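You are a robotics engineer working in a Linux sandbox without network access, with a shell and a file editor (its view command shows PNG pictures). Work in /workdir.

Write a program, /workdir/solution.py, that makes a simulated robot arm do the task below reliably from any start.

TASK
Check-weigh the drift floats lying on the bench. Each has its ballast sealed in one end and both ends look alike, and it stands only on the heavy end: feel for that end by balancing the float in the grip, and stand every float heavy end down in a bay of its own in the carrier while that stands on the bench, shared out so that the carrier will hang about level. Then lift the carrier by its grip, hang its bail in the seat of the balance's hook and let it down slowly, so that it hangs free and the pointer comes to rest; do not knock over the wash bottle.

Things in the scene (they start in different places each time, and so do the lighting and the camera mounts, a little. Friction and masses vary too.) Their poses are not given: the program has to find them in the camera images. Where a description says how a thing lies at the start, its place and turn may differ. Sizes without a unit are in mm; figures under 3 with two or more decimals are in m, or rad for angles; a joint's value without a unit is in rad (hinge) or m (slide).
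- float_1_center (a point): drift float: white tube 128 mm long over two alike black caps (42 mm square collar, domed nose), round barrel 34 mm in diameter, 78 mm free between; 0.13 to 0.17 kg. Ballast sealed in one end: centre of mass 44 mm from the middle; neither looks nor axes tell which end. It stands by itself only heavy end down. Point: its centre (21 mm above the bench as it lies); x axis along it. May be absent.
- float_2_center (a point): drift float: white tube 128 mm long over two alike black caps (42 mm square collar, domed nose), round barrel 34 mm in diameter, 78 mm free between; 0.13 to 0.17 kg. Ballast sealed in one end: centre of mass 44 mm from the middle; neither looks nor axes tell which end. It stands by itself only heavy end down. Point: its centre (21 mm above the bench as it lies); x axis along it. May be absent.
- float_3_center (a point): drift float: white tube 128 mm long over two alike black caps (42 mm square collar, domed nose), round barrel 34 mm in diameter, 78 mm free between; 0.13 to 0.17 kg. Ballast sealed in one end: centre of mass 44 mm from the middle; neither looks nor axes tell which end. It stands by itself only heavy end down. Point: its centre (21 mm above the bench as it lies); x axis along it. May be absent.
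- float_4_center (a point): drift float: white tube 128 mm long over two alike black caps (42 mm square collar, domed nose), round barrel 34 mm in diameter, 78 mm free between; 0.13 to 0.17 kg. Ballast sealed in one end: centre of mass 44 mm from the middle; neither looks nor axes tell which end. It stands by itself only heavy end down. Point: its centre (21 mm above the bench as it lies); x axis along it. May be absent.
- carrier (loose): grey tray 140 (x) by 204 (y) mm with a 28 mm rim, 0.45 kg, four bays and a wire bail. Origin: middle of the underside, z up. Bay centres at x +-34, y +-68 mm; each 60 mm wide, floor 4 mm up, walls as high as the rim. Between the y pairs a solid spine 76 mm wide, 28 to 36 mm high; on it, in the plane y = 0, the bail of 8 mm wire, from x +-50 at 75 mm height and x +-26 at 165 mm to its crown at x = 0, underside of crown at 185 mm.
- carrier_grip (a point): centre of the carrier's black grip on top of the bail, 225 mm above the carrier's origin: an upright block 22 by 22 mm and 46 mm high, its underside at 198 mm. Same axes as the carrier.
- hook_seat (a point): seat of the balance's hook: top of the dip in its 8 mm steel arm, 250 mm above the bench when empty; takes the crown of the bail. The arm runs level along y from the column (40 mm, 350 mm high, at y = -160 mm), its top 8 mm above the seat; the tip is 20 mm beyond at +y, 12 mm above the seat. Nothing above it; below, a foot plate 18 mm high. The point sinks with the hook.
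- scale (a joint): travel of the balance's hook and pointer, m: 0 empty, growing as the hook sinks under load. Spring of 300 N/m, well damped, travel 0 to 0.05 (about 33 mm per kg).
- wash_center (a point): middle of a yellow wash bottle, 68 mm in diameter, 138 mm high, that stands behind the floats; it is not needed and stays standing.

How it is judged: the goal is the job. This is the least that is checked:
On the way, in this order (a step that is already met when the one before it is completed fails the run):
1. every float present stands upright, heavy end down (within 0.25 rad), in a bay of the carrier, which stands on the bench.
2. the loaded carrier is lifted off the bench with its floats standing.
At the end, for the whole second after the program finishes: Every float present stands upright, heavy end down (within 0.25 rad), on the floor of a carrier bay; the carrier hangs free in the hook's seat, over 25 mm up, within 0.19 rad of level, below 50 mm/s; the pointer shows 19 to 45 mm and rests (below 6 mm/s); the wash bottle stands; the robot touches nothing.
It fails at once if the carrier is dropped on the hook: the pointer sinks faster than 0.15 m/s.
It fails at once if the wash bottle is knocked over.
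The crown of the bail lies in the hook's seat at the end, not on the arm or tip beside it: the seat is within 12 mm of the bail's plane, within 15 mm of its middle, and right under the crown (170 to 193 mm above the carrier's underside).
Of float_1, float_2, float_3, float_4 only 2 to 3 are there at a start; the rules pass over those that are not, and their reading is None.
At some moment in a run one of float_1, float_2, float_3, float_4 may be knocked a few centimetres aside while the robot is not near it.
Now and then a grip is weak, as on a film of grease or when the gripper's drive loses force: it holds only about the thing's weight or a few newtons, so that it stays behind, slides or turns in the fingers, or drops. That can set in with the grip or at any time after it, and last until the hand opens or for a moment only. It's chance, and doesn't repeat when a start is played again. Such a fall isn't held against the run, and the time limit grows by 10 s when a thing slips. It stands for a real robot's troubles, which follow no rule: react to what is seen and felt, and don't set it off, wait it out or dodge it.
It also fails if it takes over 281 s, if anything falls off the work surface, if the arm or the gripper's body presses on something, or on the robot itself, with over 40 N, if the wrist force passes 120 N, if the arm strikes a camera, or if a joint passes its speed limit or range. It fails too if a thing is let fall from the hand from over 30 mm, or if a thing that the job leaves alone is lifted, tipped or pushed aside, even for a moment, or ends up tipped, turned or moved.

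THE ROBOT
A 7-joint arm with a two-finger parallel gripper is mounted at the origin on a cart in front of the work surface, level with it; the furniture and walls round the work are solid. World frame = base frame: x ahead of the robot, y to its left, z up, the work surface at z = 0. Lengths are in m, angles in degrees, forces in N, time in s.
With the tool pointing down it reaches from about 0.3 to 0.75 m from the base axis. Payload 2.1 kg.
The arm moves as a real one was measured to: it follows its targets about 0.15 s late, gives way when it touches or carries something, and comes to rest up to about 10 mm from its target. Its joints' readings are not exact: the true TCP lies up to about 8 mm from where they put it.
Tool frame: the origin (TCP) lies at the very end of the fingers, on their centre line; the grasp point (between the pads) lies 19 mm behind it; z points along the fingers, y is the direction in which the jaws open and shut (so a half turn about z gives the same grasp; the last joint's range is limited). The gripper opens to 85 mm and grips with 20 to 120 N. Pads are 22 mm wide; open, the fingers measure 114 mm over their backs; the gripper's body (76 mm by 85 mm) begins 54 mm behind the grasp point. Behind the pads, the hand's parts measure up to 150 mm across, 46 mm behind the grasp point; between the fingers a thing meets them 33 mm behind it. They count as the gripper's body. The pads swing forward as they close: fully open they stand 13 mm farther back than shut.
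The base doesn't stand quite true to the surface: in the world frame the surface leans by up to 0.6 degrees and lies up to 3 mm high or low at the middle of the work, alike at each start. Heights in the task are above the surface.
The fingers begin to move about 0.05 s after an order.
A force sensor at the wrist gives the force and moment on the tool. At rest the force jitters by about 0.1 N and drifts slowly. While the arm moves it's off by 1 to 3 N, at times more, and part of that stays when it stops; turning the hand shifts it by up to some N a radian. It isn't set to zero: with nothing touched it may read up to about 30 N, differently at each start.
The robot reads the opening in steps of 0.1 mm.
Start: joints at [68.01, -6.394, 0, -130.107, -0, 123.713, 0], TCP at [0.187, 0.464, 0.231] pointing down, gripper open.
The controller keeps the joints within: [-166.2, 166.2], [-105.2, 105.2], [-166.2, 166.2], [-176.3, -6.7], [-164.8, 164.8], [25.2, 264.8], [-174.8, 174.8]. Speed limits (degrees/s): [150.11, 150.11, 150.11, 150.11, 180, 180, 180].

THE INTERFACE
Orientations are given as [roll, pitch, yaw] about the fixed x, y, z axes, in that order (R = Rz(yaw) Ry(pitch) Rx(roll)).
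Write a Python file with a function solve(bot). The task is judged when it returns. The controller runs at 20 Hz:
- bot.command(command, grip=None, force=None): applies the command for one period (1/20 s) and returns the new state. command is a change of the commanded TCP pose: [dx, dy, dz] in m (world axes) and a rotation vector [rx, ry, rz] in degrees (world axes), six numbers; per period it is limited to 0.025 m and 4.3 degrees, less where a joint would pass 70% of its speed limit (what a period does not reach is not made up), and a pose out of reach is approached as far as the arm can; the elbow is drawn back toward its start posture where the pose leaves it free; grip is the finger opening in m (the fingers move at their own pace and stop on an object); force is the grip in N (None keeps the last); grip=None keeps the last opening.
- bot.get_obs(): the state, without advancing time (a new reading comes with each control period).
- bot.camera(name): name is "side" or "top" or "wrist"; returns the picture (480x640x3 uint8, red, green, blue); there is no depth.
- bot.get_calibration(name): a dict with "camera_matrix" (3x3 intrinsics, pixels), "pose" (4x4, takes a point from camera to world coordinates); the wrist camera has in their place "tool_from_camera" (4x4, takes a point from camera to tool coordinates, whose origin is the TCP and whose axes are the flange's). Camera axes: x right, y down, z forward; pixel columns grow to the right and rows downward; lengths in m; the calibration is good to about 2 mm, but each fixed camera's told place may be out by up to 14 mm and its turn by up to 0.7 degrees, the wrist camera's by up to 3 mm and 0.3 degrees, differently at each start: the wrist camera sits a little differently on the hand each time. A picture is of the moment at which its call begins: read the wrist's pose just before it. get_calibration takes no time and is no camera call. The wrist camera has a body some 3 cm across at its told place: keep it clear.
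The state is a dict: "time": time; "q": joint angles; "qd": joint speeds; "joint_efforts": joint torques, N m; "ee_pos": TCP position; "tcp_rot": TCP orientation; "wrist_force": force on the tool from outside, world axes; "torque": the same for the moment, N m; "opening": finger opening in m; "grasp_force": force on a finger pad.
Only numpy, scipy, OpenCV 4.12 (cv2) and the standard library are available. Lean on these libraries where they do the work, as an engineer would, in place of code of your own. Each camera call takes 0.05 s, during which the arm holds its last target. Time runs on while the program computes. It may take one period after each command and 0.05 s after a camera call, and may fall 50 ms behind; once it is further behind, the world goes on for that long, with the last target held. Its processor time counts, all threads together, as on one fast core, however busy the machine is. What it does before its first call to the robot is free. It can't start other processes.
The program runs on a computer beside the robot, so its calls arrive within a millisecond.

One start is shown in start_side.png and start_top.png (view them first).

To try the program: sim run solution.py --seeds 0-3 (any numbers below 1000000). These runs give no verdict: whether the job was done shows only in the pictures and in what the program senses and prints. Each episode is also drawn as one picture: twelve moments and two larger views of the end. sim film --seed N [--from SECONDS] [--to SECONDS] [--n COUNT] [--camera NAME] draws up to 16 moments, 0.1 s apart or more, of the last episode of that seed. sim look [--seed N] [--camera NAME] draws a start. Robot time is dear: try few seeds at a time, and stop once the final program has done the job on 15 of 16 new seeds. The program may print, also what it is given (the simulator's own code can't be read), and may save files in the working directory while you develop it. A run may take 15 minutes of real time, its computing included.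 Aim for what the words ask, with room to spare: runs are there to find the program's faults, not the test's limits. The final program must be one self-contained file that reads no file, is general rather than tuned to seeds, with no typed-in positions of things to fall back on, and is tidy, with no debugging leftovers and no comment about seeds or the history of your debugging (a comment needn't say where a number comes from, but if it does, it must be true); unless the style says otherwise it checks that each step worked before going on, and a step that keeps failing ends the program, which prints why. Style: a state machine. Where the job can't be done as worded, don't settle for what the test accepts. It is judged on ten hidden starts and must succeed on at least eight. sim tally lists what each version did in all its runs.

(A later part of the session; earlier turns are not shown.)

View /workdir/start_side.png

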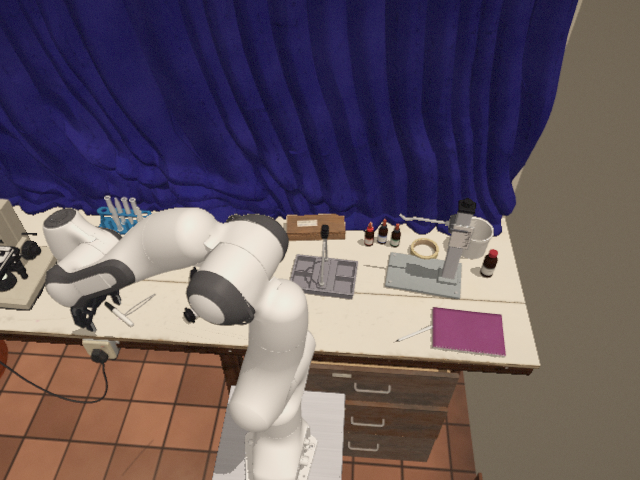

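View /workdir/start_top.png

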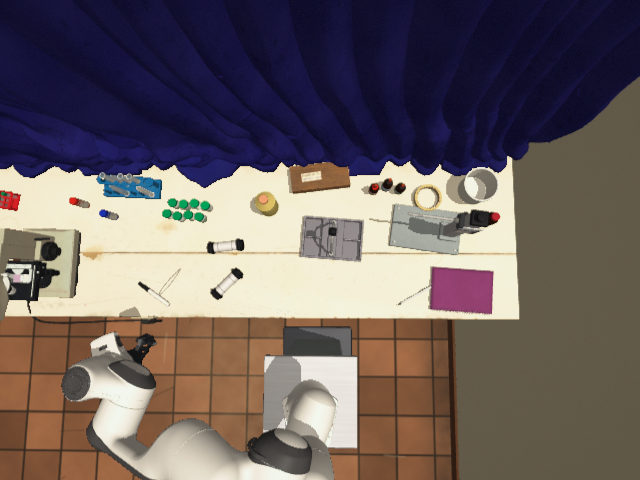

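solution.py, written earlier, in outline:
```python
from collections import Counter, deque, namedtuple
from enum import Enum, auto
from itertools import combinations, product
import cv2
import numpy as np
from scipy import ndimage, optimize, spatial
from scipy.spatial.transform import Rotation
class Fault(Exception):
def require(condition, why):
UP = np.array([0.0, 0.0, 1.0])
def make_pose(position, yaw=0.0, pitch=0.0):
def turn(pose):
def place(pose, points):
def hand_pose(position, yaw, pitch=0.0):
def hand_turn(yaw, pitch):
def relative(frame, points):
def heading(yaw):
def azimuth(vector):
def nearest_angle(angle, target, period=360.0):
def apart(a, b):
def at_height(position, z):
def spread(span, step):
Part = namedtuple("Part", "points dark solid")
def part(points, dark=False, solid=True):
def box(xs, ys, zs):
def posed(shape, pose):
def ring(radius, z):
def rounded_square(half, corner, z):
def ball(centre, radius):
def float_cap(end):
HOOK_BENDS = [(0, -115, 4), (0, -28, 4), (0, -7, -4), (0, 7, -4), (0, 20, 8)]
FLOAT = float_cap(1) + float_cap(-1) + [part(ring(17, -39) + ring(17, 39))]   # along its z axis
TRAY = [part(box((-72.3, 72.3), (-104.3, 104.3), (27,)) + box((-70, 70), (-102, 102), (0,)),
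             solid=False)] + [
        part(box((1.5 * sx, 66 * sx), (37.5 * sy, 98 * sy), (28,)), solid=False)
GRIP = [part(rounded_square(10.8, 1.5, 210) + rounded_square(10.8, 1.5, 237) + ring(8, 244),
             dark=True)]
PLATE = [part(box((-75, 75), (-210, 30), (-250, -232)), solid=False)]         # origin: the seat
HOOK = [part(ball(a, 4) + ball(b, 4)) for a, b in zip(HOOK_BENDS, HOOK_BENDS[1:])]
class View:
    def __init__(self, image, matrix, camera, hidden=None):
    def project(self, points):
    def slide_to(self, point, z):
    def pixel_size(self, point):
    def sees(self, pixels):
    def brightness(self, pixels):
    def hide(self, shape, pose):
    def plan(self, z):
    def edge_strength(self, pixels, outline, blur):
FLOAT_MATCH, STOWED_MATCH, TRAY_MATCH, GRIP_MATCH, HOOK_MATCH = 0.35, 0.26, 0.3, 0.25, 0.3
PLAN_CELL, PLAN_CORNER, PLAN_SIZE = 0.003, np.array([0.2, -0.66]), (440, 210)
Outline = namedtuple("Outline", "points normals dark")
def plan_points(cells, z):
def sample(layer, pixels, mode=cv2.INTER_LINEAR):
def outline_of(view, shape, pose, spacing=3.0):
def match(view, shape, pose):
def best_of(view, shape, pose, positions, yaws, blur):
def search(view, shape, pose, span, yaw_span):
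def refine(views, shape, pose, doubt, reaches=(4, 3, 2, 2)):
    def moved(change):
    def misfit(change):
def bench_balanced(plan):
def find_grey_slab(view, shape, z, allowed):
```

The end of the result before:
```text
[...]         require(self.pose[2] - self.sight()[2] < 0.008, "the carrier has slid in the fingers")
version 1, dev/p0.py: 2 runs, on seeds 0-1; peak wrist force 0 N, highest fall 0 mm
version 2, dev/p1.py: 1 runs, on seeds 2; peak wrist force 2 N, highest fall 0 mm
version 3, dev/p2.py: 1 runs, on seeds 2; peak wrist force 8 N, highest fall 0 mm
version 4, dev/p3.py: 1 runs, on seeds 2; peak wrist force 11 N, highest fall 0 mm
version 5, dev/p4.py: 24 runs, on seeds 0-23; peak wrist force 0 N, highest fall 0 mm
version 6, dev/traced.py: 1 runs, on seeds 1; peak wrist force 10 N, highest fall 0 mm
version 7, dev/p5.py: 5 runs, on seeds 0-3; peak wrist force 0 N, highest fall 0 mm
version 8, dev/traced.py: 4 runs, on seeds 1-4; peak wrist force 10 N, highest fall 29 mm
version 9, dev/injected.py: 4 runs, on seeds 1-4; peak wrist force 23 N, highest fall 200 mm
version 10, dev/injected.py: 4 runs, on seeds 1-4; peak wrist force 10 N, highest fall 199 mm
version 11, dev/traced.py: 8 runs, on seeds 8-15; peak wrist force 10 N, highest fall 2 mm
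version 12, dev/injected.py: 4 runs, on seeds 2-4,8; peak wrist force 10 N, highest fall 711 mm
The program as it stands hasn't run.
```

```bash
cd /workdir && sed -n 300,398p dev/c_job.py; cat dev/inject.py; cat dev/ed.py
```

```text
                break
            view = self.view_from(station, 0.0, 0.38)
            for pose in find_floats(view, self.bench_z, self.may_be_float):
                if all(apart(pose, other) > 0.03 for other in floats):
                    floats.append(pose)
        self.total = max(self.handled, len(floats) + len(self.load), 2)
        self.bench_clear = not floats
        if not floats:
            self.resume = State.INSPECT_CARRIER
            require(len(self.load) >= self.total, "a float is missing")
            return State.INSPECT_CARRIER
        if self.off_bench():
            self.loose = floats
            return State.LIFT

        def urgency(i):
            """Standing floats first, then those next to the carrier, if there is room to grip."""
            if not is_lying(floats[i]):
                return 1.0
            gap = self.pick_grasp(floats[i], self.obstacles(floats[:i] + floats[i + 1:]))[0]
            return 100 * min(gap - 0.004, 0) - apart(floats[i], self.carrier)

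        self.float = floats.pop(max(range(len(floats)), key=urgency))
        self.loose = floats
        return State.PICK if is_lying(self.float) else State.TAKE

    # ---- states: one float

    def sight_float(self, span, yaw_span):
        pose, score = fit_float(self.arm.look(), self.float, span, yaw_span)
        require(score > FLOAT_MATCH, "the float is not where it should be")
        self.float = pose

    def pick(self):
        """Grip the lying float by its middle."""
        arm = self.arm
        _, yaw, opening = self.pick_grasp(self.float, self.obstacles())
        bottle = placed_balls(make_pose(self.bottle), BOTTLE_BALLS)
        require(clearance([hand_pose(self.float[:3], yaw)], hand_balls(opening), bottle) > 0,
                "the float lies too close to the wash bottle")
        self.fly_to(hand_pose(self.float[:3] + 0.1 * UP, yaw))
        arm.settle(0.005)
        self.sight_float(0.015, 8)
        yaw = nearest_angle(self.float[3], yaw, 180)
        arm.opening = opening
        arm.move(hand_pose(self.float[:3] + 0.045 * UP, yaw), speed=0.12)
        arm.move(hand_pose(self.float[:3] - BITE * UP, yaw), speed=0.05, push=7)
        arm.settle()
        self.tare = arm.rest(0.4)
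        arm.close_on(BARREL, 50)
        self.held = HeldFloat(arm, self.float)
        self.handled = max(self.handled, len(self.load) + 1)
        return State.FEEL

    def feel(self):
        """Balance the float in the grip: its moment about the jaws tells the heavy end."""
        arm = self.arm
        arm.move(arm.shifted(0.02 * UP), speed=0.05)
        arm.rest(0.35)
        load = arm.rest(0.5) - self.tare
        moment = -load[3:] @ heading(arm.target[3] + 90)
        require(0.8 < -load[2] < 2.3, "the float's weight is not felt in the hand")
        require(0.025 < abs(moment) < 0.13, "neither end feels clearly heavier")
        self.held.check()
        self.heavy_side = int(np.sign(moment))
        return State.LAY_OUT

    def lay_out(self):
        """Lay the float on a free spot, turned the way that it can be stood up."""
        arm = self.arm
        spot, yaw = self.erecting_place()
        over = self.held.hand_at(at_height(spot, self.float[2] + 0.06), yaw)
        raised = hand_pose(at_height(arm.target, over[2]), arm.target[3])
        arm.move(raised, hand_pose(0.25 * raised[:3] + 0.75 * over[:3], raised[3]), over, speed=0.2)
        self.held.check()
        arm.move(arm.shifted(-0.047 * UP), speed=0.08, push=8)
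        arm.touch_down(arm.target[2] - 0.035)
        self.float = make_pose(self.held.anchor_now(), yaw, 90)
        arm.open_to(0.07, 0.25)
        return State.ERECT

    def erect(self):
        """Grip the barrel with the hand leaning, turn a quarter and stand the float."""
        arm, yaw, side = self.arm, self.arm.target[3], self.heavy_side
        pitch = side * PICK_TILT

        def grasp(depth):
            heavy = -side * heading(yaw)
            return hand_pose(self.float[:3] + 0.005 * heavy
                             + depth * hand_turn(yaw, pitch).apply(UP), yaw, pitch)

        arm.opening = WIDE_OPEN
        arm.move(arm.shifted(0.015 * UP), grasp(-0.03), speed=0.1)
        arm.settle(0.004)
        self.sight_float(0.008, 5)
        yaw = nearest_angle(self.float[3], yaw, 180)
        arm.opening = 0.062
        arm.move(grasp(BITE), speed=0.05, push=8)
        arm.settle()

_done=set()
def INJECT(arm,state):
    tag=int(_L['shots'][0]['img'].sum())%100000 if _L['shots'] else 0
    if not arm.held_width: return
    def drop(k,t=.5):
        if k in _done: return
        _done.add(k); print('  inject',k,round(arm.state['time'],1))
        for _ in range(int(t*20)): arm.state=arm.bot.command(np.zeros(6),arm.held_width+.012)
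    J=_J; rel=relative(J.carrier,arm.position); rs=relative(J.seat,arm.position)
    if tag in (6810,68605) and state=='THREAD' and rs[1]<.036: drop('at-tip')
    if tag in (54821,32760) and state=='THREAD' and rs[1]<.055: drop('before-tip')
def edit(fn,*pairs):
    s=open(fn).read()
    for p in pairs:
        if len(p)==2:
            assert s.count(p[0])==1,(s.count(p[0]),p[0]); s=s.replace(*p)
        else:
            a=s.index(p[0]); b=s.index(p[1],a); s=s[:a]+p[2]+s[b:]
    open(fn,'w').write(s)
```

```bash
cd /workdir && cat dev/hook.py; python3 - <<'E'
import pickle
L=pickle.load(open('dev/runs/68605.pk','rb'))
print({k:(len(v) if hasattr(v,'__len__') else v) for k,v in L.items()})
for k,v in L.items():
    if hasattr(v,'__len__') and len(v):
        x=v[-1]
        print(k, x.keys() if isinstance(x,dict) else x)
E
```

```text

# ---------------- dev instrumentation
import pickle as _pk, os as _os
np.set_printoptions(precision=4,suppress=True,linewidth=200)
_L=dict(shots=[],log=[],fits=[],txt=[]); _cur=[None]
def _p(*a): _L['txt'].append(' '.join(map(str,a)))
_vi=View.__init__
def _vinit(s,image,matrix,camera,hidden=None):
    _vi(s,image,matrix,camera,hidden); s.idx=len(_L['shots']); _L['shots'].append(dict(img=image,K=matrix,P=camera,hid=hidden,state=_cur[0],t=_J.arm.state['time']))
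View.__init__=_vinit
_rf=refine
def refine(views,shape,pose,doubt,reaches=(4,3,2,2)):
    import sys
    r=_rf(views,shape,pose,doubt,reaches); _L['fits'].append(([v.idx for v in views],[tuple(p) for p in shape],pose.copy(),r[0].copy(),r[1],sys._getframe(1).f_code.co_name)); return r
_tk=Arm.tick
def _tick(s,target,gain=.17):
    try:
        if 'INJECT' in globals(): INJECT(s,_cur[0])
        _tk(s,target,gain)
    finally: _L['log'].append((s.target,s.state,s.trim.copy(),_cur[0],s.opening,s.force))
Arm.tick=_tick
_cl=clearance
for _s in State:
    if _s is State.DONE: continue
    def _w(f,n):
        def g(self):
            _cur[0]=n; t=self.arm.state['time']; _L['txt'].append((n,t)); return f(self)
        return g
    setattr(Job,_s.name.lower(),_w(getattr(Job,_s.name.lower()),_s.name))
def solve(bot):
    global _J
    _J=Job(bot); import time; _t=time.time()
    try: _J.run()
    finally:
        tag='r%05d'%(int(_L['shots'][0]['img'].sum())%100000)
        for s in _L['shots']: s['img']=cv2.imencode('.jpg',s['img'],[cv2.IMWRITE_JPEG_QUALITY,98,cv2.IMWRITE_JPEG_SAMPLING_FACTOR,cv2.IMWRITE_JPEG_SAMPLING_FACTOR_444])[1]
        _pk.dump(_L,open(f'/workdir/dev/runs/{tag}.pk','wb'))
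        print(tag,'wall',round(time.time()-_t),'pics',len(_L['shots']),' '.join(f'{x[0][:5]}:{x[1]:.0f}' for x in _L['txt'] if isinstance(x,tuple)))
Traceback (most recent call last):
  File "<stdin>", line 2, in <module>
FileNotFoundError: [Errno 2] No such file or directory: 'dev/runs/68605.pk'
```

```bash
cd /workdir && python3 - <<'E'
import pickle,numpy as np
np.set_printoptions(precision=4,suppress=True,linewidth=200)
import solution as S
L=pickle.load(open('dev/runs/r68605.pk','rb'))
print([x for x in L['txt'] if isinstance(x,tuple)][-16:])
for idx,shape,p0,p1,sc,who in L['fits']:
    sh=L['shots'][idx[0]]
    if sh['state'] in('SIGHT_HOOK','LIFT','INSPECT_CARRIER','THREAD') and 80<sh['t']<135: print(idx,round(sh['t'],1),sh['state'],who,p0,p1,round(sc,2))
E
```

```text
[('SIGHT_HOOK', 95.875), ('LIFT', 98.6167), ('THREAD', 106.575), ('RECOVER', 110.925), ('INSPECT_CARRIER', 112.475), ('SURVEY', 113.375), ('RECOVER', 122.9167), ('INSPECT_CARRIER', 122.9167), ('SURVEY', 125.5417), ('RECOVER', 135.225), ('INSPECT_CARRIER', 135.225), ('SURVEY', 137.7083), ('RECOVER', 147.4667), ('INSPECT_CARRIER', 147.4667), ('SURVEY', 149.7333), ('RECOVER', 159.675)]
[30] 95.9 INSPECT_CARRIER find_tray [ 0.567  -0.1443  0.0031 -7.6292  0.      0.    ] [ 0.5684 -0.1451  0.0031 -8.3048  0.      0.    ] 0.53
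[30] 95.9 INSPECT_CARRIER fit_float [ 0.5229 -0.2075  0.0711 -8.3048  0.      0.    ] [ 0.5234 -0.2076  0.0712 -6.2474 -1.0617 -0.8588] 0.69
[30] 95.9 INSPECT_CARRIER fit_float [ 0.5436 -0.0749  0.0711 -8.3048  0.      0.    ] [ 0.544  -0.0755  0.0712 -7.5542  0.0183  0.0219] 0.34
[30] 95.9 INSPECT_CARRIER fit_float [ 0.5974 -0.1998  0.0711 -8.3048  0.      0.    ] [ 0.5927 -0.202   0.0711 -8.3691 -0.807  -4.1179] 0.34
[30] 95.9 INSPECT_CARRIER fit_float [ 0.6109 -0.0817  0.0711 -5.9159  0.      0.    ] [ 0.6111 -0.082   0.0705 -8.0627 -1.009  -0.9208] 0.73
[30] 95.9 INSPECT_CARRIER find_tray [ 0.5672 -0.1451  0.0031 -7.5061  0.      0.    ] [ 0.5685 -0.145   0.0031 -8.3118  0.      0.    ] 0.55
[31, 32] 97.6 SIGHT_HOOK sight_hook [ 0.5562 -0.3145  0.25   -2.9502  0.      0.    ] [ 0.5562 -0.3134  0.2538 -3.1833 -0.095  -0.17  ] 0.58
[31, 32] 97.6 SIGHT_HOOK sight_hook [ 0.5562 -0.3134  0.2538 -3.1833 -0.095  -0.17  ] [ 0.5554 -0.3116  0.2569 -3.1309 -0.095  -0.17  ] 0.46
[33] 100.8 LIFT find_grip [ 0.5643 -0.1387  0.0031 -8.3118  0.      0.    ] [ 0.5644 -0.1392  0.0031 -8.3118  0.      0.    ] 0.61
[34] 104.3 LIFT sight [ 0.5685 -0.145   0.0031 -8.3118  0.      0.    ] [ 0.5696 -0.1467 -0.0078 -7.9245  0.      0.    ] 0.53
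[35] 106.6 LIFT sight [ 0.5696 -0.1467 -0.0078 -7.9245  0.      0.    ] [ 0.5693 -0.1463 -0.0083 -7.6091  0.      0.    ] 0.54
[36] 109.3 THREAD sight [ 0.5696 -0.1467 -0.0078 -7.9245  0.      0.    ] [ 0.5693 -0.1467 -0.0077 -7.8723  0.      0.    ] 0.51
[37] 113.4 INSPECT_CARRIER find_tray [  0.553   -0.312    0.022   -3.1309   0.     -10.576 ] [  0.5522  -0.3125   0.022   -3.1566   0.     -10.576 ] 0.47
[37] 113.4 INSPECT_CARRIER fit_float [  0.5175  -0.3731   0.1003  -3.1566   0.     -14.576 ] [  0.5196  -0.3673   0.1172  -2.1361   1.7947 -14.4585] 0.6
[37] 113.4 INSPECT_CARRIER fit_float [  0.512   -0.243    0.0754 -19.7516   0.     -14.576 ] [ 0.5113 -0.2418  0.0759 -2.6905  6.5507 -8.1145] 0.39
[37] 113.4 INSPECT_CARRIER fit_float [  0.593   -0.3711   0.1003  -0.8869   0.     -14.576 ] [  0.5926  -0.3713   0.1003  -2.7215  -0.1066 -14.4943] 0.25
[37] 113.4 INSPECT_CARRIER fit_float [  0.5977  -0.2299   0.0754  -5.5166   0.     -14.576 ] [  0.5955  -0.2316   0.1     -2.1235   1.9889 -11.1354] 0.75
[37] 113.4 INSPECT_CARRIER find_grip [  0.5545  -0.326    0.022   -3.1566   0.     -10.576 ] [  0.5543  -0.325    0.022   -3.1566   0.     -10.576 ] 0.36
[37] 113.4 INSPECT_CARRIER find_tray [  0.5534  -0.3125   0.022   -2.3855   0.     -10.576 ] [  0.5534  -0.3123   0.022   -2.6324   0.     -10.576 ] 0.51
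[42] 125.5 INSPECT_CARRIER find_tray [ 0.5577 -0.2962  0.0217 -1.8676  0.5158 -7.2014] [ 0.5576 -0.2956  0.0217 -1.588   0.5158 -7.2014] 0.52
[42] 125.5 INSPECT_CARRIER fit_float [  0.5213  -0.3644   0.0973  -1.588    0.8511 -11.2014] [  0.5216  -0.3618   0.1088  -1.2439   0.956  -11.2047] 0.56
[42] 125.5 INSPECT_CARRIER fit_float [  0.5189  -0.2321   0.0802 -15.7204   0.8511 -11.2014] [  0.5186  -0.2318   0.08   -15.2408   3.3866 -10.8798] 0.18
[42] 125.5 INSPECT_CARRIER fit_float [  0.5902  -0.3606   0.0967  -1.588    0.8511 -11.2014] [  0.5876  -0.3603   0.0969  -3.7273   2.6547 -10.926 ] 0.3
[42] 125.5 INSPECT_CARRIER fit_float [  0.6036  -0.2162   0.0796  -1.588    0.8511 -11.2014] [ 0.5995 -0.2211  0.1072 -1.5338 -0.5594 -6.8198] 0.73
[42] 125.5 INSPECT_CARRIER find_grip [ 0.5543 -0.3123  0.0217 -1.588   0.5158 -7.2014] [ 0.5539 -0.3121  0.0217 -1.588   0.5158 -7.2014] 0.39
[42] 125.5 INSPECT_CARRIER find_tray [ 0.5576 -0.2956  0.0217 -1.588   0.5158 -7.2014] [ 0.5577 -0.2957  0.0217 -1.5567  0.5158 -7.2014] 0.54
```

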